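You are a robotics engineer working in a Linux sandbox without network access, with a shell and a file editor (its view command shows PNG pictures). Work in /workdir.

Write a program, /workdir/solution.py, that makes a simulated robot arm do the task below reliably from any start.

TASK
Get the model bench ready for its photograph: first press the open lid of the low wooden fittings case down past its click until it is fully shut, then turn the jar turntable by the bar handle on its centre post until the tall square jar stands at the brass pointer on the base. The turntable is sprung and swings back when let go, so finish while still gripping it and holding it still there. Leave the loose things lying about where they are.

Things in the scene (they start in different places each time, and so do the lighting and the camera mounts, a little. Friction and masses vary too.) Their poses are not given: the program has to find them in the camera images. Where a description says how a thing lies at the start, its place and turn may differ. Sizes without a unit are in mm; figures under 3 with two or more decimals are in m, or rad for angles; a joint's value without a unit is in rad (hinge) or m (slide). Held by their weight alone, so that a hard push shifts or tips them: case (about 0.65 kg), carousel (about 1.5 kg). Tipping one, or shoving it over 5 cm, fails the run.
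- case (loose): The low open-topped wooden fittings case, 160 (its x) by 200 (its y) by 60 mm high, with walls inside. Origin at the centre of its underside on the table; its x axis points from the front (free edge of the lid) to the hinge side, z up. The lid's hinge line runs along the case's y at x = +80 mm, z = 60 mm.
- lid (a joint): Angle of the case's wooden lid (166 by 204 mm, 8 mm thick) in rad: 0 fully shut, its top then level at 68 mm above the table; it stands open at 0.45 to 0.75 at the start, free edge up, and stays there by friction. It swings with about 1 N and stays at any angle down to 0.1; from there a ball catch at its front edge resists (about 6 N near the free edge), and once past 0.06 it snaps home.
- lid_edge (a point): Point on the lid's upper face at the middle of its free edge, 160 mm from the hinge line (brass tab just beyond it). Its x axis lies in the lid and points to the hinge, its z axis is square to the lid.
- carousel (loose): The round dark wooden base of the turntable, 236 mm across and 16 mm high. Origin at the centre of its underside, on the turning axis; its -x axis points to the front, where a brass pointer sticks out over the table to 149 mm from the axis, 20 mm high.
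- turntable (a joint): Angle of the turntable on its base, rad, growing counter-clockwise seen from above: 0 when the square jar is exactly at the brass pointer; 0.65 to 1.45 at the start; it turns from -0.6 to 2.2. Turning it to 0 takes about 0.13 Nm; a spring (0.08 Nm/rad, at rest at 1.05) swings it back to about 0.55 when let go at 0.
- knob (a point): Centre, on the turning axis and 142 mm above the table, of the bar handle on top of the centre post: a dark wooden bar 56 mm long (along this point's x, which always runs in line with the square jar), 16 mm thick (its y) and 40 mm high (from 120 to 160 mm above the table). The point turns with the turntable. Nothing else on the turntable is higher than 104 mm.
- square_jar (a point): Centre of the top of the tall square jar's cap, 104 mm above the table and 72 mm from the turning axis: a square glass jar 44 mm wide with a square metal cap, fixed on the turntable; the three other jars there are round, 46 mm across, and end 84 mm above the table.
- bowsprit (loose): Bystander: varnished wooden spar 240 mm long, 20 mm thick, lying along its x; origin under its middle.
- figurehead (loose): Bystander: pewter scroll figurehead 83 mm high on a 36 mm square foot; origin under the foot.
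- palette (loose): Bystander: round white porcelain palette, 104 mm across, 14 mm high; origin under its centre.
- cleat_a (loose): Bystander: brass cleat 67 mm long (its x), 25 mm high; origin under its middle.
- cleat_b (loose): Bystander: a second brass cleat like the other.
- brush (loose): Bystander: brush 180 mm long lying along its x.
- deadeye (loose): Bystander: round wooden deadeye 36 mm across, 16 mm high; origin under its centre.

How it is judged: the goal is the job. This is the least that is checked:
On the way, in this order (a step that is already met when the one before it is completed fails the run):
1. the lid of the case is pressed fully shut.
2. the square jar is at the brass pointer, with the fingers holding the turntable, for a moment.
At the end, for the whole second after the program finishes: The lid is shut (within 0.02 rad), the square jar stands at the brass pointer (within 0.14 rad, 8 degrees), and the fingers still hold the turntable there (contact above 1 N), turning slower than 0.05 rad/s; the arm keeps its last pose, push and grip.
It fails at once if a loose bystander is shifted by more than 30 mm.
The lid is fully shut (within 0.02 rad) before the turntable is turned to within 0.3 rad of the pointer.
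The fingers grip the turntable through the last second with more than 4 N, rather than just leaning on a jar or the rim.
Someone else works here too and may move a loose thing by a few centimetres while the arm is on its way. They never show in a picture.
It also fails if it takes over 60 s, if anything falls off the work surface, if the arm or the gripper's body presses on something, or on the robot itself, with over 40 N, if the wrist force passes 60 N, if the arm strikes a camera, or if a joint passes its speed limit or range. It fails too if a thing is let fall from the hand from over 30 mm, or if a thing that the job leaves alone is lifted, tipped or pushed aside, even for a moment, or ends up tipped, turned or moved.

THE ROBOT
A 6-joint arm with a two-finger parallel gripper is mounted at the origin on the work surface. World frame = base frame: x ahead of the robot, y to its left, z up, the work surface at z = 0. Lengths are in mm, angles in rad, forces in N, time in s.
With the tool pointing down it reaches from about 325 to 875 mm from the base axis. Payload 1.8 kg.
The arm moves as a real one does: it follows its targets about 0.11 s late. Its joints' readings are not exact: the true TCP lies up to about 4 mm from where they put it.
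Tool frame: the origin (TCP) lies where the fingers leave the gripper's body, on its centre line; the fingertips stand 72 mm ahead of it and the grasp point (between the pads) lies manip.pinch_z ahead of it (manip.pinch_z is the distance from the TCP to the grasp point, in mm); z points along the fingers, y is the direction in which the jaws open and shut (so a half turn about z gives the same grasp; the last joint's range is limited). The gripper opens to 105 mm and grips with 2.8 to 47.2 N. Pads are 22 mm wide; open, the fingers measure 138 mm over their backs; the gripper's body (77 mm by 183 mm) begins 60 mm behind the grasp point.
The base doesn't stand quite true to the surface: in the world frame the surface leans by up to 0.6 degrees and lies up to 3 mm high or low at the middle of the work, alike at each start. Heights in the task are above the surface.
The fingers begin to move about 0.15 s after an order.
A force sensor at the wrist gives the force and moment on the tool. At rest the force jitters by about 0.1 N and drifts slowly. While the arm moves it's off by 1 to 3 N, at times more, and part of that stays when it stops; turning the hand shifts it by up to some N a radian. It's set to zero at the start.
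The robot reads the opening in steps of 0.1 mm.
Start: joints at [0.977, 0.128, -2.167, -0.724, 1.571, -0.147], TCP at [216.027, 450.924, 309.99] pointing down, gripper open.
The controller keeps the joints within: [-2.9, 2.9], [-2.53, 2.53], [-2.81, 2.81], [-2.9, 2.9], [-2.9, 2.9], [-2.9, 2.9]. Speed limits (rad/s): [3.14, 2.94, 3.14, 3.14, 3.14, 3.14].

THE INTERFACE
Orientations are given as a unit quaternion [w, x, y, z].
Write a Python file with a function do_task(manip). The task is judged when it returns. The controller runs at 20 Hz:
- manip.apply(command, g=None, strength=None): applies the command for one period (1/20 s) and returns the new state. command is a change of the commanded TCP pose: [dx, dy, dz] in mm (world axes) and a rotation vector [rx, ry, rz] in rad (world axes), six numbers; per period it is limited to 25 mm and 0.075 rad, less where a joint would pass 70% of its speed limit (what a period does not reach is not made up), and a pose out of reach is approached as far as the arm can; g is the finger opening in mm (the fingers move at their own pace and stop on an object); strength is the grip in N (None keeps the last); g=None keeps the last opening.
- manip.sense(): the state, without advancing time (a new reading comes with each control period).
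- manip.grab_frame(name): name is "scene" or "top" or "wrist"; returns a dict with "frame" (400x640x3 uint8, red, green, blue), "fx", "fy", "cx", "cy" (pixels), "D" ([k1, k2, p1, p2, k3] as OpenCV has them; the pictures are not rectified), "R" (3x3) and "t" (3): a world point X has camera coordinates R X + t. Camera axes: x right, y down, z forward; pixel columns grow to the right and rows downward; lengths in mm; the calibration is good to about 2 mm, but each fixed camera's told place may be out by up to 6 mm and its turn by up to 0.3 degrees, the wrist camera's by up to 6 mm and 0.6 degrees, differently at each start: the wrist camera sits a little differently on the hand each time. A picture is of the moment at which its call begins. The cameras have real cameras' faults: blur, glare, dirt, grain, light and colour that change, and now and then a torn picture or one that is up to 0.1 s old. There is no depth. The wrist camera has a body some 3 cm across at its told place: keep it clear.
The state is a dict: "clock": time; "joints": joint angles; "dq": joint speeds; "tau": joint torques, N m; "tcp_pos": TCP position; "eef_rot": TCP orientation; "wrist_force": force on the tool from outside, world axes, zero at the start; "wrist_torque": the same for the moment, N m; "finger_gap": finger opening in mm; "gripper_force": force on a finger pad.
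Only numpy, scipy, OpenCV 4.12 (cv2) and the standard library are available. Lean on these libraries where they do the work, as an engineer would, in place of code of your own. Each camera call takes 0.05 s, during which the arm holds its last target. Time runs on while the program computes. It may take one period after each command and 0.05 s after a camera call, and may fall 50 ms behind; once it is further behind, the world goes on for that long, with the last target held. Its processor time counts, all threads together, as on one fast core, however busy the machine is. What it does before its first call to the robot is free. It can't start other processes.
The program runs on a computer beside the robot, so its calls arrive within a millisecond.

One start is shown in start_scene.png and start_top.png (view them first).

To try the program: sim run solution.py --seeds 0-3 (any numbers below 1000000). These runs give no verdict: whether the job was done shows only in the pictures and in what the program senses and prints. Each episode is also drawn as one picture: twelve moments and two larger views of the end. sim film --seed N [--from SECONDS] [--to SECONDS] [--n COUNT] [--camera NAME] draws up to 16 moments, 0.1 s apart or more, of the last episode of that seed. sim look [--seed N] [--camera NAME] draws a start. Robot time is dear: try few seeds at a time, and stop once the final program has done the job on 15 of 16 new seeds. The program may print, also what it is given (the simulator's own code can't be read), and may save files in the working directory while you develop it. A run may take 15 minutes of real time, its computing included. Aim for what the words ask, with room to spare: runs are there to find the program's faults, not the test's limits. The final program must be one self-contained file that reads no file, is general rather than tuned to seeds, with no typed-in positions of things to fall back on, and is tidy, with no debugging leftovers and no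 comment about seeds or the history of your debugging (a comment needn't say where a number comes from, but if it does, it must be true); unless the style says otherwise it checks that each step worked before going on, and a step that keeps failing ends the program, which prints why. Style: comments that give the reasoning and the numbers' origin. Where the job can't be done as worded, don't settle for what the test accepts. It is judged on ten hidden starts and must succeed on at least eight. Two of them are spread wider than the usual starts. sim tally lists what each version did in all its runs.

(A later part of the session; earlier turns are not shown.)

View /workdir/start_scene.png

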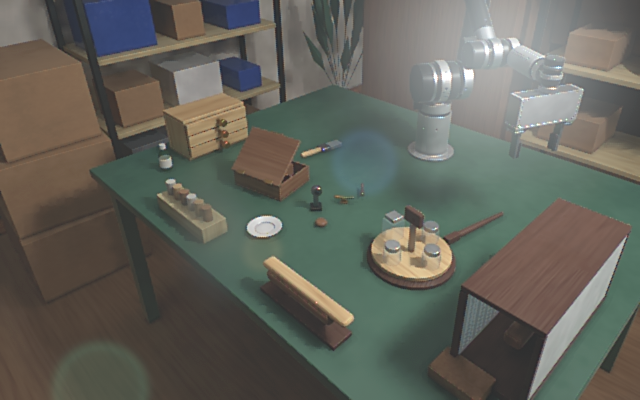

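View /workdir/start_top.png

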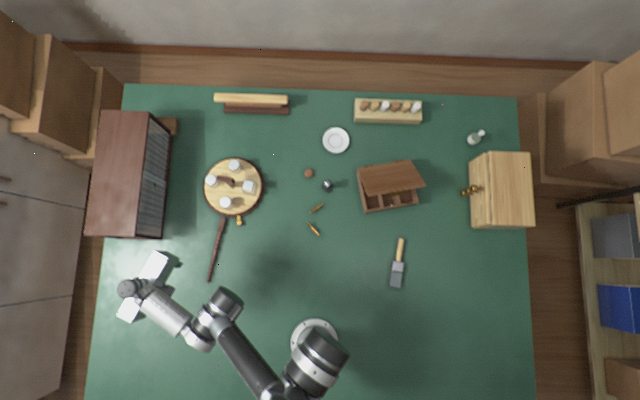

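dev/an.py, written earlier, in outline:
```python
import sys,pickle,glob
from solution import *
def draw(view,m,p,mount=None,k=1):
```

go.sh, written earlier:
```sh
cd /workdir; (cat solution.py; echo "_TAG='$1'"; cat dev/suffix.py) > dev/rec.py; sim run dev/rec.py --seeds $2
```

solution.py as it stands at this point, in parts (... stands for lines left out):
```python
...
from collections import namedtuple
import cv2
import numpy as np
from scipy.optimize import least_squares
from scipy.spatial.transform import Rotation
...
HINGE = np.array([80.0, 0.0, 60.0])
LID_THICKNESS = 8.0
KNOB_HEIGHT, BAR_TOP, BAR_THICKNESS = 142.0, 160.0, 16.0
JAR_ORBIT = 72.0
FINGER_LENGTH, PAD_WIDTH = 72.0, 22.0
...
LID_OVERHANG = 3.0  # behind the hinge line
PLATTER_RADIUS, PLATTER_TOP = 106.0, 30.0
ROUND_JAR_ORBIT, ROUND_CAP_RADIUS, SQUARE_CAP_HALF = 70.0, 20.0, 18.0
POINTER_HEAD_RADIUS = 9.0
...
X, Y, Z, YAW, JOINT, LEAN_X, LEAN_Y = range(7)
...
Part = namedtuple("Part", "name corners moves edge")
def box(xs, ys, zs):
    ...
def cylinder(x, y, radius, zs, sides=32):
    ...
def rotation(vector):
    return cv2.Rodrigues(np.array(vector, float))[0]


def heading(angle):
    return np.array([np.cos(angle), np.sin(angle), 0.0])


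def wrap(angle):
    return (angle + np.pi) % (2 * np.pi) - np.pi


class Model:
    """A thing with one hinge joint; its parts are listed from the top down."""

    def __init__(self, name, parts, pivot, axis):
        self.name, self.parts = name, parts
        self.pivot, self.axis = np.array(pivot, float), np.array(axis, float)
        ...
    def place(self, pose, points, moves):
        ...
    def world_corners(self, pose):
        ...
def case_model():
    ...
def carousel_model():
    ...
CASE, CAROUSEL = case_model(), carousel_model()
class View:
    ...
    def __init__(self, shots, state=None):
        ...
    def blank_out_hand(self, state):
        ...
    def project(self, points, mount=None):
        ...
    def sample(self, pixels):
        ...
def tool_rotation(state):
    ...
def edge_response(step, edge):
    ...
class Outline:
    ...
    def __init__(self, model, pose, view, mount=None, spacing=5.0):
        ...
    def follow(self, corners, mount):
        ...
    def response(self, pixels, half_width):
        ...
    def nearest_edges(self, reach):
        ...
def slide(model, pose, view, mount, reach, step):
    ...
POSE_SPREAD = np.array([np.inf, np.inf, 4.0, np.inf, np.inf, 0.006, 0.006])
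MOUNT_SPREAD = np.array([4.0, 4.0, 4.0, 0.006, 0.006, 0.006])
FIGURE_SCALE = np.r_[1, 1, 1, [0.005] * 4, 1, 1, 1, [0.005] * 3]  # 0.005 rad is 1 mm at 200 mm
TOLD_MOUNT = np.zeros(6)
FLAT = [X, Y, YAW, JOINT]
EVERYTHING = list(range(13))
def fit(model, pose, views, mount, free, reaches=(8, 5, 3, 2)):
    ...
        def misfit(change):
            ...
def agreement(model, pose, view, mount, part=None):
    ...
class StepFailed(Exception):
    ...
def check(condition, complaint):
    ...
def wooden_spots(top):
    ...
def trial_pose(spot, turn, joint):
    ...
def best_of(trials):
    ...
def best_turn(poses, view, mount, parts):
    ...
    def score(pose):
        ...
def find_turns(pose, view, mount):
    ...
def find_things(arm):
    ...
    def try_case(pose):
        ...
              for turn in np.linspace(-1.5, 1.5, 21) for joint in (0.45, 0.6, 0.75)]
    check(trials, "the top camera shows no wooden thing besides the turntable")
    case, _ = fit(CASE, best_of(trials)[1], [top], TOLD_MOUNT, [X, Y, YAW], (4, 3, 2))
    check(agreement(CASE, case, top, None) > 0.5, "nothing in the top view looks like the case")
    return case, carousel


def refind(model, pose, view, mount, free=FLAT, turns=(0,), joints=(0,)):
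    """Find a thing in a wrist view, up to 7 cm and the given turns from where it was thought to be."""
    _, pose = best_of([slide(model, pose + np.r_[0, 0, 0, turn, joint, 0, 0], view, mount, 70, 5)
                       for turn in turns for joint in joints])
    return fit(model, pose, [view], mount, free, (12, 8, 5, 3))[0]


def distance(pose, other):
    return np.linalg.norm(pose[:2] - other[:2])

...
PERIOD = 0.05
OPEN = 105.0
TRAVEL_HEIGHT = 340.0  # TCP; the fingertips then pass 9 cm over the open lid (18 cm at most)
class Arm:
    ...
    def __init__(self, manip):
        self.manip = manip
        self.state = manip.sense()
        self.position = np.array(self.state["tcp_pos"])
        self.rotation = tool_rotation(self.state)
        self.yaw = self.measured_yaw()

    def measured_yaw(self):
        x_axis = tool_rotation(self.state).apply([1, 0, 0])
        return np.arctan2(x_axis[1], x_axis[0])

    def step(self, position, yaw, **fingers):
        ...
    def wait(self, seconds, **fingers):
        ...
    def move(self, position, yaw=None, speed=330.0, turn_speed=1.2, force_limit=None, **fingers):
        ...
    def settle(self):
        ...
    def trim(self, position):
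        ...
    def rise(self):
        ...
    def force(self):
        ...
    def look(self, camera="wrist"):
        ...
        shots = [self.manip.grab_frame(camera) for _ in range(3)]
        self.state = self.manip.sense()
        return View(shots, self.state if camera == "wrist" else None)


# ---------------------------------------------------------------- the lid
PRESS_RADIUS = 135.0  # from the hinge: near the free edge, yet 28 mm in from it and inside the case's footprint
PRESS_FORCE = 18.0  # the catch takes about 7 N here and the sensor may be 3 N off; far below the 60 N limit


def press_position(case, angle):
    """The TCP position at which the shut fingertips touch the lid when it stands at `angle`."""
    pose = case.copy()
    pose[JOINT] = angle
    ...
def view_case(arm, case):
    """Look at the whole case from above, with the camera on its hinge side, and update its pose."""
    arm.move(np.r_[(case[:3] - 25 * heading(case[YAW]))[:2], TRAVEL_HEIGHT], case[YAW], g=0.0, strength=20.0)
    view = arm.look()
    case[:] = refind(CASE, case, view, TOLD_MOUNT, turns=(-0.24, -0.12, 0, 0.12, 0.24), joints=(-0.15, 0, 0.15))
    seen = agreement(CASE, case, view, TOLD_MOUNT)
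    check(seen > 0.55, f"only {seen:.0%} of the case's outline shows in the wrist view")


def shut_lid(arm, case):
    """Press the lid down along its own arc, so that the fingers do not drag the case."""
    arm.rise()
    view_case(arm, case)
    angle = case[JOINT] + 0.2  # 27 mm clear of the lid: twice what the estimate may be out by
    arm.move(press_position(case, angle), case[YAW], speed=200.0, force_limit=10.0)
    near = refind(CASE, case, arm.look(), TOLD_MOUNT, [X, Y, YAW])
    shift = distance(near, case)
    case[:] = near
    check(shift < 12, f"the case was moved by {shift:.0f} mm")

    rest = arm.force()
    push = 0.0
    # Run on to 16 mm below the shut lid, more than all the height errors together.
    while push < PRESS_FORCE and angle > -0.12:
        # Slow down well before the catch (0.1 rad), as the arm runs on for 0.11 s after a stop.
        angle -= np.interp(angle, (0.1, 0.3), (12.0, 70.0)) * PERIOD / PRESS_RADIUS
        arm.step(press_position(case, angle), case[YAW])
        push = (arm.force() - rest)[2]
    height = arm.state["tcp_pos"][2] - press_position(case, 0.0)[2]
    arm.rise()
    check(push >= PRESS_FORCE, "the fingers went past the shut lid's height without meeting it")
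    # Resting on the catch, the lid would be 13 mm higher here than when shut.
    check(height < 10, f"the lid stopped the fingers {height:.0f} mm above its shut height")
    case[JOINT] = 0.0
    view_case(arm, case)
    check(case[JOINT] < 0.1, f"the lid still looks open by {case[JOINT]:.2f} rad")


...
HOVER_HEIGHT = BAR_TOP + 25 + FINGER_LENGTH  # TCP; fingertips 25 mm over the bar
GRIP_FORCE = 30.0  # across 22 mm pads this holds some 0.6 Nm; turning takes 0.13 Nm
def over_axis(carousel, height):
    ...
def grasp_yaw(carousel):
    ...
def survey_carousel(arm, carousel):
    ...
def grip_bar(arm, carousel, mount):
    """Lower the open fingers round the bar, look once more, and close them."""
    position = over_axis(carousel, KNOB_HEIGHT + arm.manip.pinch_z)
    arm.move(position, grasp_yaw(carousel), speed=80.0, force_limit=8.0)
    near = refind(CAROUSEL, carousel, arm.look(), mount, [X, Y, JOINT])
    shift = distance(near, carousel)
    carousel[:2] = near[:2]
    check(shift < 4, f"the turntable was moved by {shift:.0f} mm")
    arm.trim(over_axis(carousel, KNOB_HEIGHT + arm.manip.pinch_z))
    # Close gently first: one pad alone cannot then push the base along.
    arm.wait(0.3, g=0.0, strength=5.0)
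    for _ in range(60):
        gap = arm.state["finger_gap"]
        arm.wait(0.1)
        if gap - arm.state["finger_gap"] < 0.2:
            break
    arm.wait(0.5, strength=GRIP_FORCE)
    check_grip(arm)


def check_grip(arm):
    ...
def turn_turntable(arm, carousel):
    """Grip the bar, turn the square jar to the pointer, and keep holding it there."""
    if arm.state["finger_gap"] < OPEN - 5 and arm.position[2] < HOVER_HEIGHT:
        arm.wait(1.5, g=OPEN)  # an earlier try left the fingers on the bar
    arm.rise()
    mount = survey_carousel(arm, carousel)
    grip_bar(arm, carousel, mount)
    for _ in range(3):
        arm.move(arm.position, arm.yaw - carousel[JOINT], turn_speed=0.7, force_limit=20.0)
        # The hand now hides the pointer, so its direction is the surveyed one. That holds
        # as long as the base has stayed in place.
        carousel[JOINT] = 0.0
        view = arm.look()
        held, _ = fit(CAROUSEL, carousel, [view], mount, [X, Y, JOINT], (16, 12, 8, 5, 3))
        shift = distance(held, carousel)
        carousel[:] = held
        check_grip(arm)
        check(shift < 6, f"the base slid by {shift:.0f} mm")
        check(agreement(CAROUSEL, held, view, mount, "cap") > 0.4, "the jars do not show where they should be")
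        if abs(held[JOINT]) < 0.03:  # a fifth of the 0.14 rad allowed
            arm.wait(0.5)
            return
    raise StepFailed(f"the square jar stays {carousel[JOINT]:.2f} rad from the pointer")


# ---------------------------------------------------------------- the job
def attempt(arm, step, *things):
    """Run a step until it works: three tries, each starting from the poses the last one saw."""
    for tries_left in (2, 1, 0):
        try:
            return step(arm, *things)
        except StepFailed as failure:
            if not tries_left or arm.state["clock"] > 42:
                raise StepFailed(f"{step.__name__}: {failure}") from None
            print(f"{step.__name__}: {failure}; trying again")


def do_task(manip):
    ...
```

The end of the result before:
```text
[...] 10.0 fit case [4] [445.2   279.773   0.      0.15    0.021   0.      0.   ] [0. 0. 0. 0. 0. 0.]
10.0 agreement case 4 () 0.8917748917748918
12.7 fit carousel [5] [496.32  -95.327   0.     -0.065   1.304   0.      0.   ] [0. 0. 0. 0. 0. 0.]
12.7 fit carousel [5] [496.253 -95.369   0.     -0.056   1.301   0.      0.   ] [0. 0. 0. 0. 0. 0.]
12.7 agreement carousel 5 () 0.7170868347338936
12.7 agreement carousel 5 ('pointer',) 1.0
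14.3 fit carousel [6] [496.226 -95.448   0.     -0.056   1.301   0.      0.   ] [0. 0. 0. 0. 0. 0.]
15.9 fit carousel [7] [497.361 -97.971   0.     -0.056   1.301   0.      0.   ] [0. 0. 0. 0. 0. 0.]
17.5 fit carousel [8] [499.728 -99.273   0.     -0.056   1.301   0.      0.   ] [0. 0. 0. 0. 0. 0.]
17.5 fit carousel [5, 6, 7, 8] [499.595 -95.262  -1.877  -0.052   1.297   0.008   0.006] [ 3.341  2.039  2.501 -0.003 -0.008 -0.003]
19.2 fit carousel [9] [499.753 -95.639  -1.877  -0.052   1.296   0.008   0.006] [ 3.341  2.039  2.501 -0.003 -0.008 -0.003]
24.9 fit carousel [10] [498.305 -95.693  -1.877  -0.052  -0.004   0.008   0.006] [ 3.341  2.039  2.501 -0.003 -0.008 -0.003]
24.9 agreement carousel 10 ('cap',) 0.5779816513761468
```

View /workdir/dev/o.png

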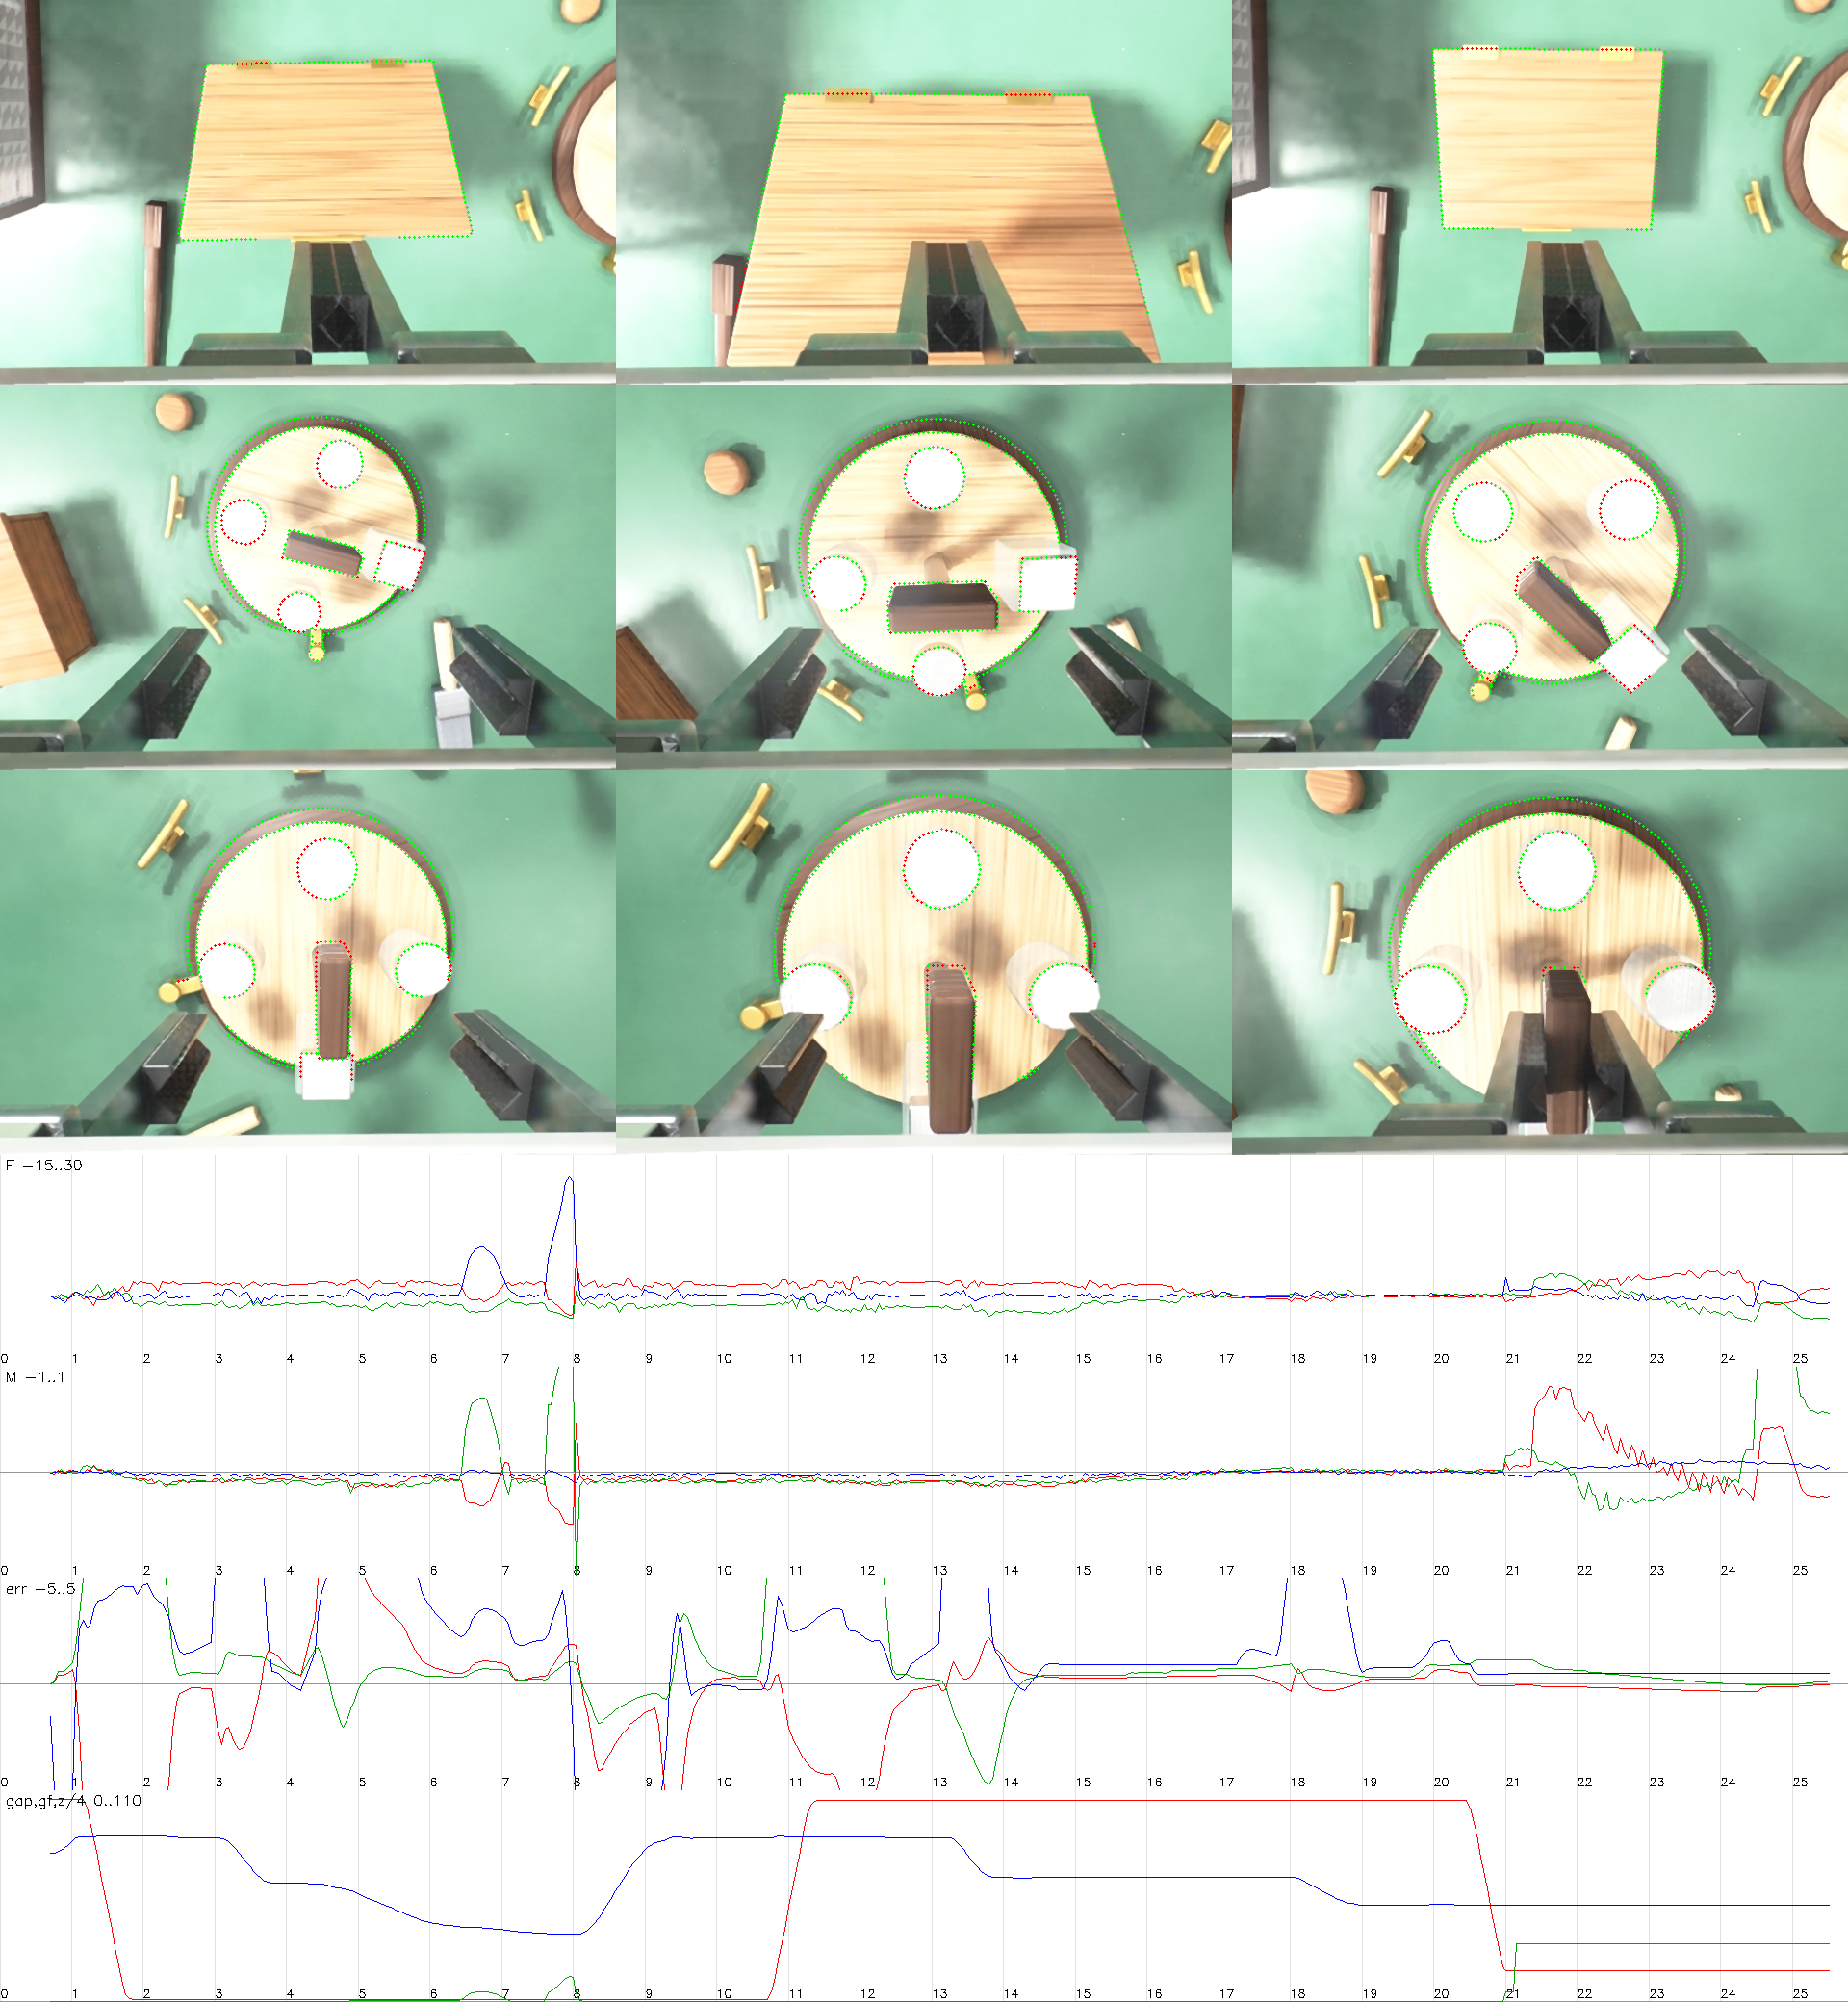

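```bash
cd /workdir; cat > dev/c.py <<'E'
from an import *
for f in sys.argv[1:]:
  L=pickle.load(open(f,'rb'));T=L['st'][-1][0]['clock']
  for i,(s,p,y) in enumerate(L['st']):
    if s['clock']>T-5.3 and (i%3==0 or s['clock']>T-1.4):
        R=tool_rotation(s);e=(R*Rotation.from_euler('xz',[np.pi,y]).inv()).as_rotvec()
        print('%.2f'%s['clock'],s['wrist_force'].round(1),s['wrist_torque'].round(2),(s['tcp_pos']-p).round(2),(e*1e3).round(1),s['dq'][5].round(3),round(s['finger_gap'],1),round(s['gripper_force'],1))
  print()
E
python3 dev/c.py data/ra_011366.pkl data/ra_011647.pkl
```

```text
20.21 [-0.4  0.3  0.3] [0.01 0.01 0.01] [0.7  0.88 2.  ] [ 1.4 -3.3 -0.1] -0.0 105.0 0.0
20.36 [-0.6  0.1 -0.1] [0.02 0.02 0.  ] [0.57 0.93 1.12] [ 2.  -1.7 -0.1] 0.001 105.0 0.0
20.51 [-0.2 -0.2  0.3] [ 0.01 -0.01 -0.01] [0.47 0.96 0.91] [ 2.1 -1.3 -0.1] -0.0 100.8 0.0
20.66 [-0.2  0.1 -0.1] [ 0.03  0.   -0.02] [-0.08  1.15  0.45] [2.6 0.  0.7] -0.002 75.0 0.0
20.81 [-0.3  0.2 -0. ] [ 0.02  0.   -0.01] [-0.08  1.15  0.45] [2.6 0.  0.9] -0.001 46.5 0.0
20.96 [-0.2  0.2  0. ] [ 0.01  0.01 -0.  ] [-0.08  1.15  0.45] [2.6 0.  1.1] -0.001 17.8 0.0
21.11 [-1.1  0.2  1.3] [ 0.05  0.18 -0.03] [-0.07  1.15  0.49] [ 2.5 -0.2  1. ] -0.0 16.0 5.0
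21.26 [-0.4  0.1  1.2] [ 0.06  0.21 -0.04] [-0.07  1.14  0.5 ] [ 2.5 -0.2  1. ] -0.001 15.9 30.0
21.41 [-0.3  3.4  2. ] [ 0.6   0.19 -0.02] [-0.08  1.1   0.49] [ 2.8 -0.3  0.8] -0.0 15.9 30.0
21.56 [0.3 4.1 1.3] [0.73 0.09 0.02] [-0.13  0.8   0.49] [ 2.9 -0.3  0.3] 0.0 15.9 30.0
21.71 [0.2 3.8 1.2] [0.69 0.1  0.01] [-0.15  0.68  0.49] [ 2.8 -0.3  3.7] -0.0 15.9 30.0
21.86 [0.9 4.2 1.4] [0.79 0.04 0.03] [-0.15  0.66  0.49] [ 2.9 -0.4 16.6] 0.12 15.9 30.0
22.01 [1.4 3.5 0.7] [ 0.58 -0.11  0.03] [-0.15  0.64  0.5 ] [ 2.8 -0.4 25.6] 0.223 15.9 30.0
22.16 [1.2 3.2 0.2] [ 0.58 -0.1   0.06] [-0.18  0.55  0.49] [ 2.2 -0.2 34.9] 0.316 15.9 30.0
22.31 [ 3.5  2.1 -0.6] [ 0.37 -0.37  0.05] [-0.17  0.53  0.5 ] [ 2.1 -0.2 44.4] 0.409 15.9 30.0
22.46 [ 3.3  2.1 -0.7] [ 0.36 -0.35  0.04] [-0.19  0.47  0.5 ] [ 1.8 -0.  52.7] 0.491 15.9 30.0
22.61 [2.2 1.  0. ] [ 0.32 -0.24  0.06] [-0.21  0.42  0.5 ] [ 1.4  0.1 59.7] 0.562 15.9 30.0
22.76 [3.2 0.8 0.1] [ 0.26 -0.25  0.07] [-0.23  0.37  0.5 ] [ 1.1  0.2 65.2] 0.617 15.9 30.0
22.91 [3.6 0.4 0.3] [ 0.21 -0.24  0.08] [-0.24  0.33  0.5 ] [ 0.8  0.3 69. ] 0.658 15.9 30.0
23.06 [ 3.5 -1.   0.1] [ 0.14 -0.27  0.09] [-0.26  0.28  0.5 ] [ 0.6  0.4 71.1] 0.681 15.9 30.0
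23.21 [ 4.1 -0.6 -0.6] [ 0.05 -0.26  0.09] [-0.27  0.23  0.5 ] [ 0.3  0.5 71.4] 0.688 15.9 30.0
23.36 [ 4.7 -1.5 -0.8] [-0.01 -0.22  0.09] [-0.28  0.19  0.5 ] [ 0.   0.6 69.9] 0.675 15.9 30.0
23.51 [ 4.4 -1.6 -0.7] [-0.05 -0.17  0.08] [-0.3   0.15  0.5 ] [-0.3  0.7 66.6] 0.647 15.9 30.0
23.66 [ 3.9 -3.4 -0.8] [-0.08 -0.16  0.09] [-0.31  0.11  0.5 ] [-0.5  0.8 61.7] 0.602 15.9 30.0
23.81 [ 5.3 -3.2 -0.6] [-0.08 -0.13  0.1 ] [-0.33  0.07  0.5 ] [-0.8  0.9 55.1] 0.542 15.9 30.0
23.96 [ 5.2 -3.6 -0.6] [-0.06 -0.08  0.1 ] [-0.34  0.03  0.5 ] [-1.   1.  47.2] 0.468 15.9 30.0
24.11 [ 5.1 -3.3 -0.5] [-0.06 -0.14  0.09] [-0.35  0.01  0.5 ] [-1.2  1.1 38.2] 0.382 15.9 30.0
24.16 [ 4.7 -3.9  0.1] [-0.09 -0.09  0.11] [-0.36 -0.    0.49] [-1.3  1.1 34.9] 0.351 15.9 30.0
24.21 [ 4.7 -4.6 -0.1] [-0.15 -0.07  0.1 ] [-0.36 -0.01  0.5 ] [-1.3  1.1 31.5] 0.319 15.9 30.0
24.26 [ 5.4 -4.9 -0.4] [-0.22 -0.1   0.1 ] [-0.36 -0.02  0.5 ] [-1.3  1.1 28. ] 0.293 15.9 30.0
24.31 [ 3.7 -5.1 -1.4] [-0.15  0.12  0.1 ] [-0.36 -0.02  0.5 ] [-1.4  1.  24.2] 0.257 15.9 30.0
24.36 [ 2.9 -5.  -2.2] [-0.18  0.22  0.1 ] [-0.37 -0.02  0.5 ] [-1.5  0.9 20.3] 0.221 15.9 30.0
24.41 [ 3.  -5.4 -2.2] [-0.22  0.22  0.09] [-0.37 -0.03  0.5 ] [-1.5  0.9 16.5] 0.185 15.9 30.0
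24.46 [ 2.6 -5.7 -2.4] [-0.26  0.22  0.1 ] [-0.37 -0.03  0.51] [-1.5  0.9 12.7] 0.149 15.9 30.0
24.51 [-1.5 -4.4  0.3] [-0.01  0.97  0.08] [-0.35 -0.04  0.49] [-1.6  0.6  8.9] 0.113 15.9 30.0
24.56 [-1.9 -2.   2.9] [0.34 1.12 0.08] [-0.24 -0.03  0.48] [-1.6  0.1  5.2] 0.076 15.9 30.0
24.61 [-1.5 -1.5  3.1] [0.41 1.09 0.1 ] [-0.17 -0.05  0.48] [-1.7 -0.2  2.2] 0.042 15.9 30.0
24.66 [-1.5 -1.4  2.6] [0.42 1.07 0.08] [-0.16 -0.05  0.48] [-1.7 -0.3  0.7] 0.021 15.9 30.0
24.71 [-1.7 -1.6  2.4] [0.42 1.08 0.08] [-0.16 -0.05  0.48] [-1.7 -0.3  0. ] 0.009 15.9 30.0
24.76 [-1.9 -1.5  2.3] [0.42 1.08 0.08] [-0.16 -0.05  0.48] [-1.7 -0.3 -0.3] 0.004 15.9 30.0
24.81 [-1.9 -1.5  2.2] [0.43 1.1  0.08] [-0.16 -0.05  0.48] [-1.7 -0.3 -0.4] 0.003 15.9 30.0
24.86 [-1.7 -1.5  2.1] [0.42 1.11 0.08] [-0.16 -0.05  0.48] [-1.7 -0.3 -0.5] 0.001 15.9 30.0
25.06 [-1.2 -4.   0.5] [-0.    1.02  0.08] [-0.13 -0.04  0.49] [-1.5 -0.5 -0.6] -0.0 15.9 30.0
25.11 [ 0.3 -4.5 -1. ] [-0.13  0.72  0.08] [-0.11 -0.01  0.5 ] [-1.2 -0.6 -0.6] -0.0 15.9 30.0
25.16 [ 0.5 -4.9 -0.9] [-0.18  0.71  0.06] [-0.1 -0.   0.5] [-1.2 -0.6 -0.6] 0.001 15.9 30.0
25.21 [ 1.1 -4.9 -1.3] [-0.22  0.62  0.05] [-0.08  0.03  0.5 ] [-1.  -0.7 -0.6] 0.0 15.9 30.0
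25.26 [ 1.3 -5.  -1.6] [-0.22  0.58  0.04] [-0.07  0.05  0.5 ] [-0.8 -0.8 -0.6] -0.0 15.9 30.0
25.31 [ 1.4 -4.9 -1.5] [-0.22  0.57  0.05] [-0.07  0.07  0.5 ] [-0.7 -0.8 -0.6] 0.0 15.9 30.0
25.36 [ 1.4 -4.9 -1.7] [-0.23  0.56  0.06] [-0.06  0.09  0.5 ] [-0.5 -0.9 -0.6] 0.0 15.9 30.0
25.41 [ 1.5 -4.8 -1.7] [-0.23  0.57  0.06] [-0.06  0.1   0.5 ] [-0.5 -0.9 -0.6] -0.0 15.9 30.0
25.46 [ 1.4 -4.9 -1.8] [-0.23  0.56  0.03] [-0.05  0.11  0.5 ] [-0.4 -0.9 -0.6] 0.0 15.9 30.0
25.51 [ 1.6 -5.  -1.6] [-0.23  0.56  0.04] [-0.05  0.12  0.5 ] [-0.3 -0.9 -0.6] 0.0 15.9 30.0

21.68 [-0.5 -0.5  0.6] [ 0.01 -0.01  0.01] [0.06 0.89 1.21] [ 1.1 -2.2  0.9] -0.0 105.0 0.0
21.83 [-0.5 -0.3  0.5] [-0.  0. -0.] [ 0.24 -0.03  1.24] [ 1.1 -2.3 -0.6] 0.0 105.0 0.0
21.98 [-0.7 -0.2  0.3] [-0.02 -0.    0.  ] [ 0.26 -0.12  1.24] [ 1.1 -2.3 -0.7] 0.0 105.0 0.0
22.13 [-0.6 -0.2  0.3] [-0.   -0.01 -0.01] [ 0.26 -0.12  1.24] [ 1.1 -2.3 -0.7] -0.0 93.2 0.0
22.28 [-0.7 -0.3  0.3] [-0.01 -0.   -0.  ] [ 0.26 -0.12  1.24] [ 1.1 -2.3 -0.7] 0.0 65.5 0.0
22.43 [-0.7 -0.4  0.3] [-0.01  0.01 -0.  ] [ 0.23 -0.12  1.03] [ 1.1 -2.  -0.7] 0.0 36.9 0.0
22.58 [-3.   1.2  2.1] [ 0.29  0.51 -0.  ] [ 0.14 -0.    0.33] [ 1.6 -0.9 -0.7] 0.0 16.0 5.0
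22.73 [-3.2  0.7  2.9] [ 0.37  0.6  -0.03] [ 0.14 -0.01  0.33] [ 1.7 -0.9 -0.7] 0.0 15.9 30.0
22.88 [-3.1  0.8  3. ] [ 0.38  0.61 -0.03] [ 0.14 -0.01  0.33] [ 1.7 -0.9 -0.7] 0.001 15.9 30.0
23.03 [-3.1  0.7  3. ] [ 0.4   0.6  -0.02] [ 0.14 -0.01  0.33] [ 1.7 -0.9 -0.7] 0.001 15.9 30.0
23.18 [-3.2  0.7  3. ] [ 0.37  0.6  -0.03] [ 0.14 -0.01  0.33] [ 1.7 -0.9 -0.7] -0.001 15.9 30.0
23.33 [-3.2  0.7  3.1] [ 0.39  0.58 -0.04] [ 0.14 -0.01  0.33] [ 1.7 -0.9  8.4] 0.0 15.9 30.0
23.48 [-3.5  0.7  3. ] [0.38 0.66 0.04] [ 0.14 -0.01  0.33] [ 1.7 -0.9 20. ] 0.169 15.9 30.0
23.63 [-4.6  1.   3.3] [0.44 0.81 0.04] [0.13 0.01 0.33] [ 1.7 -0.9 30.3] 0.279 15.9 30.0
23.78 [-5.2  1.3  4.2] [0.52 0.98 0.06] [0.12 0.02 0.33] [ 1.8 -0.9 40.7] 0.378 15.9 30.0
23.93 [-4.9  2.   3.5] [0.6  0.88 0.06] [0.12 0.04 0.33] [ 1.8 -0.9 50.2] 0.474 15.9 30.0
24.08 [-5.   2.4  3. ] [0.68 0.8  0.06] [0.13 0.05 0.33] [ 1.9 -0.9 58.2] 0.553 15.9 30.0
24.23 [-4.6  3.4  3.1] [0.75 0.7  0.09] [0.13 0.06 0.33] [ 1.9 -0.9 64.5] 0.617 15.9 30.0
24.38 [-4.   3.6  2.2] [0.8  0.59 0.1 ] [0.13 0.07 0.33] [ 1.9 -0.9 68.7] 0.661 15.9 30.0
24.53 [-2.7  3.9  1.4] [0.73 0.44 0.1 ] [0.14 0.07 0.33] [ 1.9 -1.  70.9] 0.687 15.9 30.0
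24.68 [-2.5  3.4  1.7] [0.55 0.36 0.08] [0.15 0.04 0.34] [ 1.8 -1.  70.8] 0.69 15.9 29.9
24.83 [-2.5  3.5  1.2] [0.54 0.33 0.1 ] [0.15 0.04 0.34] [ 1.8 -1.  68.7] 0.673 15.9 29.9
24.98 [-2.1  2.6  1. ] [0.47 0.32 0.1 ] [0.15 0.03 0.34] [ 1.7 -1.  64.4] 0.636 15.9 30.0
25.13 [-2.1  3.5  1.9] [0.43 0.38 0.11] [ 0.16 -0.08  0.34] [ 1.1 -1.  58.2] 0.579 15.9 30.0
25.28 [-2.   3.6  1.5] [0.47 0.28 0.09] [ 0.16 -0.07  0.34] [ 1.1 -1.  50.2] 0.504 15.9 30.0
25.43 [-2.6  2.8  1.9] [0.34 0.33 0.09] [ 0.16 -0.09  0.34] [ 1.  -1.  40.7] 0.415 15.9 30.0
25.48 [-2.1  3.2  1. ] [0.42 0.28 0.1 ] [ 0.17 -0.08  0.34] [ 1.  -1.  37.2] 0.381 15.9 30.0
25.53 [-2.3  3.3  0.9] [0.44 0.36 0.1 ] [ 0.16 -0.1   0.34] [ 0.9 -1.  33.6] 0.348 15.9 30.0
25.58 [-2.8  3.3  1.7] [0.4  0.44 0.11] [ 0.16 -0.16  0.34] [ 0.5 -1.  29.9] 0.313 15.9 30.0
25.63 [-2.8  2.9  1.2] [0.45 0.41 0.1 ] [ 0.16 -0.15  0.33] [ 0.6 -1.  26. ] 0.274 15.9 30.0
25.68 [-2.1  3.6  1. ] [0.48 0.35 0.1 ] [ 0.16 -0.15  0.33] [ 0.6 -1.  21.8] 0.24 15.9 30.0
25.73 [-2.8  3.2  1.5] [0.49 0.46 0.1 ] [ 0.16 -0.23  0.33] [ 0.  -1.  17.6] 0.202 15.9 30.0
25.78 [-3.1  3.6  1.4] [0.52 0.47 0.11] [ 0.16 -0.28  0.33] [-0.3 -1.  13.4] 0.164 15.9 30.0
25.83 [-2.8  3.8  1.8] [0.54 0.44 0.11] [ 0.17 -0.27  0.33] [-0.3 -1.   9.2] 0.123 15.9 30.0
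25.88 [-2.8  4.   1.2] [0.56 0.4  0.09] [ 0.17 -0.27  0.33] [-0.3 -1.   5.1] 0.083 15.9 30.0
25.93 [-2.8  4.1  1.4] [0.57 0.37 0.11] [ 0.17 -0.27  0.33] [-0.3 -1.   1.9] 0.046 15.9 30.0
25.98 [-3.4  3.7  1.6] [0.58 0.47 0.11] [ 0.17 -0.37  0.33] [-0.9 -1.   0.2] 0.023 15.9 30.0
26.03 [-3.2  3.4  1.7] [0.57 0.48 0.1 ] [ 0.17 -0.4   0.33] [-1.1 -1.1 -0.6] 0.012 15.9 30.0
26.08 [-3.1  3.4  1.7] [0.57 0.49 0.07] [ 0.17 -0.4   0.33] [-1.1 -1.1 -1. ] 0.005 15.9 30.0
26.13 [-3.2  3.4  1.5] [0.58 0.5  0.1 ] [ 0.17 -0.4   0.33] [-1.1 -1.1 -1.1] 0.002 15.9 30.0
26.18 [-3.2  3.4  1.6] [0.58 0.46 0.1 ] [ 0.17 -0.4   0.32] [-1.1 -1.1 -1.2] 0.001 15.9 30.0
26.38 [-3.2  3.4  1.6] [0.58 0.47 0.11] [ 0.17 -0.4   0.33] [-1.1 -1.1 -1.2] -0.0 15.9 30.0
26.43 [-3.2  3.3  1.5] [0.55 0.46 0.1 ] [ 0.17 -0.4   0.33] [-1.1 -1.1 -1.2] -0.0 15.9 30.0
26.48 [-3.1  3.4  1.7] [0.56 0.5  0.1 ] [ 0.17 -0.4   0.33] [-1.1 -1.1 -1.2] -0.001 15.9 30.0
26.53 [-3.3  3.3  1.5] [0.57 0.48 0.1 ] [ 0.17 -0.4   0.33] [-1.1 -1.1 -1.2] -0.0 15.9 30.0
26.58 [-3.2  3.4  1.6] [0.58 0.47 0.08] [ 0.17 -0.4   0.33] [-1.1 -1.1 -1.2] 0.0 15.9 30.0
26.63 [-3.3  3.4  1.6] [0.57 0.48 0.1 ] [ 0.17 -0.4   0.33] [-1.1 -1.1 -1.2] -0.0 15.9 30.0
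26.68 [-3.2  4.2  1.6] [0.72 0.47 0.09] [ 0.17 -0.41  0.33] [-1.3 -1.1 -1.2] 0.001 15.9 30.0
26.73 [-3.3  3.7  1.6] [0.64 0.49 0.08] [ 0.17 -0.45  0.32] [-1.5 -1.1 -1.2] 0.0 15.9 30.0
26.78 [-3.3  3.8  1.6] [0.66 0.48 0.07] [ 0.17 -0.45  0.33] [-1.5 -1.1 -1.2] 0.0 15.9 30.0
26.83 [-3.3  3.8  1.6] [0.64 0.5  0.07] [ 0.17 -0.45  0.33] [-1.5 -1.1 -1.2] 0.0 15.9 30.0
```

```bash
cd /workdir; python3 - <<'E'
s=open('solution.py').read()
def rep(a,b):
    global s
    assert s.count(a)==1,a
    s=s.replace(a,b)
a=s.index("    def trim(");b=s.index("    def rise(");s=s[:a]+s[b:]
rep("    arm.trim(over_axis(carousel, KNOB_HEIGHT + arm.manip.pinch_z))\n","    arm.move(over_axis(carousel, height))\n")
rep("""    position = over_axis(carousel, KNOB_HEIGHT + arm.manip.pinch_z)
    arm.move(position, grasp""","""    height = KNOB_HEIGHT + arm.manip.pinch_z  # the fingertips then stay 26 mm above the tallest jar
    arm.move(over_axis(carousel, height), grasp""")
rep("""turns=(0,), joints=(0,)):
    \"\"\"Find a thing in a wrist view, up to 7 cm and the given turns from where it was thought to be.\"\"\"
    _, pose = best_of([slide(model, pose + np.r_[0, 0, 0, turn, joint, 0, 0], view, mount, 70, 5)
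                       for turn in turns for joint in joints])
""","""turns=(0,), joints=None):
    \"\"\"Find a thing in a wrist view, up to 7 cm from `pose`, trying the given turns and joint angles.\"\"\"
    guesses = [np.r_[pose[:YAW], pose[YAW] + turn, joint, pose[LEAN_X:]]
               for turn in turns for joint in joints or [pose[JOINT]]]
    _, pose = best_of([slide(model, guess, view, mount, 70, 5) for guess in guesses])
""")
rep("turns=(-0.24, -0.12, 0, 0.12, 0.24), joints=(-0.15, 0, 0.15))","turns=(-0.24, -0.12, 0, 0.12, 0.24),\n                     joints=(0, 0.2, 0.4, 0.55, 0.7, 0.85))")
rep("    case[JOINT] = 0.0\n    view_case","    view_case")
a=s.index("    for _ in range(3):\n        arm.move(arm.position, arm.yaw -");b=s.index("# ---------------------------------------------------------------- the job")
s=s[:a]+'''    # The pads have squared the bar with the hand, so the jar is at the pointer when the hand's
    # x lies along the base's: the whole number of half turns from it that the grasp has.
    half_turns = round((arm.yaw - carousel[YAW] - carousel[JOINT]) / np.pi)
    arm.move(arm.position, carousel[YAW] + half_turns * np.pi, turn_speed=0.7, force_limit=20.0)
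    # The hand now hides the pointer, so the jars are checked against its surveyed direction,
    # which holds as long as the base has stayed in place.
    carousel[JOINT] = 0.0
    view = arm.look()
    held = refind(CAROUSEL, carousel, view, mount, [X, Y, JOINT])
    shift = distance(held, carousel)
    carousel[:] = held
    check(agreement(CAROUSEL, held, view, mount) > 0.4, "the turntable does not show where it should be")
    check(shift < 6, f"the base slid by {shift:.0f} mm")
    check(abs(held[JOINT]) < 0.06, f"the square jar is {held[JOINT]:.2f} rad from the pointer")
    arm.wait(1.0)  # let the joints finish creeping, so that the hold is still
    check_grip(arm)


'''+s[b:]
rep('arm.state["clock"] > 42:','arm.state["clock"] > LAST_RETRY:')
rep("def attempt(","LAST_RETRY = 40.0  # s; the longest step takes about 18 s and the limit is 60 s\n\n\ndef attempt(")
rep('''        self.yaw = self.measured_yaw()

    def measured_yaw(self):
        x_axis = tool_rotation(self.state).apply([1, 0, 0])
        return np.arctan2(x_axis[1], x_axis[0])
''','''        x_axis = self.rotation.apply([1, 0, 0])
        self.yaw = np.arctan2(x_axis[1], x_axis[0])
''')
rep('''def wrap(angle):
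    return (angle + np.pi) % (2 * np.pi) - np.pi


''','')
rep("PRESS_FORCE = 18.0  # the catch takes about 7 N here and the sensor may be 3 N off; far below the 60 N limit","PRESS_FORCE = 20.0  # twice the 10 N measured at the catch; the overrun stays far below the 60 N limit")
open('solution.py','w').write(s)
E
cat > dev/sm.py <<'E'
from an import *
for f in sys.argv[1:]:
    L=pickle.load(open(f,'rb'));S=[s for s,_,_ in L['st']];F=np.array([s['wrist_force'] for s in S]);z=np.array([s['tcp_pos'][2] for s in S]);gap=np.array([s['finger_gap'] for s in S]);M=np.array([s['wrist_torque'] for s in S])
    i=F[:,2].argmax();catch=F[:i,2][(z[:i]>z[i]+3)].max()
    fits=[e for e in L['ev'] if e[1]=='fit'];ag=[round(e[5],2) for e in L['ev'] if e[1]=='agreement']
    cs=[e[4] for e in fits if e[2]=='case'];k=[e for e in fits if e[2]=='carousel']
    j=[e for e in k if len(e[3])>1]
    g=(abs(gap-16)<1)&(z<210)
    print(f[5:-4],'catch %.1f stop %.1f h %.1f lid %.2f>%.3f caseshift %.1f'%(catch,F[i,2],z[i]-140,cs[1][4],cs[-1][4],distance(cs[-1],cs[-3])),'ag',ag)
    if j and g.any(): print('     ',j[-1][4],j[-1][5],'near %.1f slid %.1f ang %.3f M %.2f dq %.4f q6 %.2f'%(distance(k[-2][4],j[-1][4]),distance(k[-1][4],k[-2][4]),k[-1][4][4],np.linalg.norm(M[g,:2],axis=1).max(),max(abs(s['dq']).max() for s in S[-10:]),max(abs(s['joints'][5]) for s in S)))
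E
bash dev/go.sh b 2-9 | grep -v drawn; python3 dev/sm.py data/rb_*
```

```text
seed 2: ran (34.55 s, 1.2 s of it while the program computed)
  peaks (forces smoothed over 0.04 s; joint_speed as a share of its limit): {'wrist_N': 30.55, 'joint_speed': 0.38}; upsets: ['carousel was moved 19 mm at 14.7 s']
  printed:
    turn_turntable: the turntable was moved: its views disagree by 12 mm; trying again
    Lid shut; square jar held +0.002 rad from the pointer with 30 N.
    /workdir/data/rb_023915.pkl
seed 3: ran (29.8 s, 1.0 s of it while the program computed)
  peaks (forces smoothed over 0.04 s; joint_speed as a share of its limit): {'wrist_N': 28.15, 'joint_speed': 0.37}; upsets: ['carousel was moved 25 mm at 15.3 s']
  printed:
    Lid shut; square jar held +0.001 rad from the pointer with 30 N.
    /workdir/data/rb_001108.pkl
seed 4: ran (27.72 s, 1.12 s of it while the program computed)
  peaks (forces smoothed over 0.04 s; joint_speed as a share of its limit): {'wrist_N': 27.91, 'joint_speed': 0.37}
  printed:
    Lid shut; square jar held +0.006 rad from the pointer with 30 N.
    /workdir/data/rb_001360.pkl
seed 5: ran (30.12 s, 1.02 s of it while the program computed)
  peaks (forces smoothed over 0.04 s; joint_speed as a share of its limit): {'wrist_N': 26.09, 'joint_speed': 0.37}
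  printed:
    Lid shut; square jar held -0.005 rad from the pointer with 30 N.
    /workdir/data/rb_004713.pkl
seed 6: ran (26.39 s, 0.94 s of it while the program computed)
  peaks (forces smoothed over 0.04 s; joint_speed as a share of its limit): {'wrist_N': 30.28, 'joint_speed': 0.38}
  printed:
    Lid shut; square jar held +0.007 rad from the pointer with 30 N.
    /workdir/data/rb_024692.pkl
seed 7: ran (28.7 s, 1.2 s of it while the program computed)
  peaks (forces smoothed over 0.04 s; joint_speed as a share of its limit): {'wrist_N': 30.09, 'joint_speed': 0.4}
  printed:
    Lid shut; square jar held -0.001 rad from the pointer with 30 N.
    /workdir/data/rb_005729.pkl
seed 8: ran (34.63 s, 1.18 s of it while the program computed)
  peaks (forces smoothed over 0.04 s; joint_speed as a share of its limit): {'wrist_N': 26.6, 'joint_speed': 0.38}; upsets: ['carousel was moved 16 mm at 15.2 s']
  printed:
    turn_turntable: the turntable was moved: its views disagree by 10 mm; trying again
    Lid shut; square jar held -0.004 rad from the pointer with 30 N.
    /workdir/data/rb_037225.pkl
seed 9: ran (35.73 s, 1.12 s of it while the program computed)
  peaks (forces smoothed over 0.04 s; joint_speed as a share of its limit): {'wrist_N': 26.12, 'joint_speed': 0.37}; upsets: ['carousel was moved 22 mm at 16.1 s']
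  printed:
    turn_turntable: the turntable was moved: its views disagree by 14 mm; trying again
    Lid shut; square jar held -0.002 rad from the pointer with 30 N.
    /workdir/data/rb_006858.pkl
8 run
rb_001108 catch 10.3 stop 26.7 h -2.7 lid 0.47>-0.007 caseshift 0.7 ag [0.99, 1.0, 0.91, 0.9, 0.9, 0.96, 0.8]
      [440.784 309.628  -0.574  -0.229   0.964   0.004   0.006] [ 1.189 -2.019  0.194 -0.007 -0.004 -0.001] near 0.4 slid 0.2 ang 0.001 M 0.44 dq 0.0218 q6 1.34
rb_001360 catch 10.9 stop 26.6 h -0.3 lid 0.58>-0.028 caseshift 0.9 ag [0.96, 1.0, 0.72, 0.88, 0.57, 1.0, 0.8]
      [ 517.997 -170.004   -5.179   -0.505    1.366    0.008    0.006] [ 1.333 -3.258  4.591 -0.005 -0.004 -0.002] near 0.4 slid 1.6 ang 0.006 M 0.66 dq 0.0015 q6 1.32
rb_004713 catch 11.3 stop 25.4 h -2.1 lid 0.72>-0.042 caseshift 2.2 ag [0.97, 1.0, 0.67, 0.88, 0.76, 1.0, 0.87]
      [444.129 348.367  -3.104  -0.396   1.168   0.003   0.008] [ 1.635 -5.66   1.767 -0.002  0.001  0.   ] near 0.3 slid 0.4 ang -0.005 M 1.20 dq 0.0296 q6 1.36
rb_005729 catch 10.1 stop 30.3 h -1.8 lid 0.57>-0.010 caseshift 0.9 ag [0.98, 0.99, 0.97, 0.9, 0.95, 1.0, 0.85]
      [448.277 262.18   -1.357   0.332   0.894   0.002   0.007] [-0.907 -1.286  1.163 -0.007  0.    -0.001] near 0.2 slid 0.8 ang -0.001 M 0.66 dq 0.0067 q6 0.84
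rb_006858 catch 10.4 stop 25.4 h -2.1 lid 0.57>-0.010 caseshift 1.4 ag [0.97, 1.0, 0.96, 0.9, 0.9, 0.93, 0.9, 0.93, 0.85]
      [467.698 256.517  -1.059   0.592   1.035   0.004   0.006] [ 2.708 -0.228  0.964  0.003  0.001 -0.001] near 0.4 slid 1.3 ang -0.002 M 0.77 dq 0.0074 q6 1.27
rb_023915 catch 10.4 stop 29.9 h -0.1 lid 0.64>-0.010 caseshift 0.4 ag [0.97, 1.0, 0.9, 0.9, 0.75, 1.0, 0.74, 0.96, 0.85]
      [ 568.458 -275.467   -3.787   -0.728    1.094    0.009    0.005] [ 1.189  2.572  4.492 -0.003  0.003  0.001] near 0.3 slid 1.2 ang 0.002 M 0.87 dq 0.0163 q6 0.94
rb_024692 catch 10.8 stop 30.3 h -0.5 lid 0.51>0.034 caseshift 1.4 ag [0.98, 1.0, 0.87, 0.9, 0.91, 1.0, 0.81]
      [ 643.203 -221.688   -1.105   -0.501    0.689    0.009    0.004] [ 2.571 -0.974  0.98  -0.006 -0.002 -0.003] near 0.4 slid 1.3 ang 0.007 M 0.80 dq 0.0074 q6 0.97
rb_037225 catch 10.8 stop 25.3 h -0.5 lid 0.60>0.010 caseshift 1.4 ag [0.98, 1.0, 0.92, 0.9, 0.86, 1.0, 0.86, 1.0, 0.85]
      [ 564.737 -266.28    -2.548   -0.212    0.835    0.007    0.005] [-1.535 -0.297  2.536 -0.005  0.002  0.001] near 0.4 slid 2.1 ang -0.004 M 0.66 dq 0.0018 q6 1.21
```

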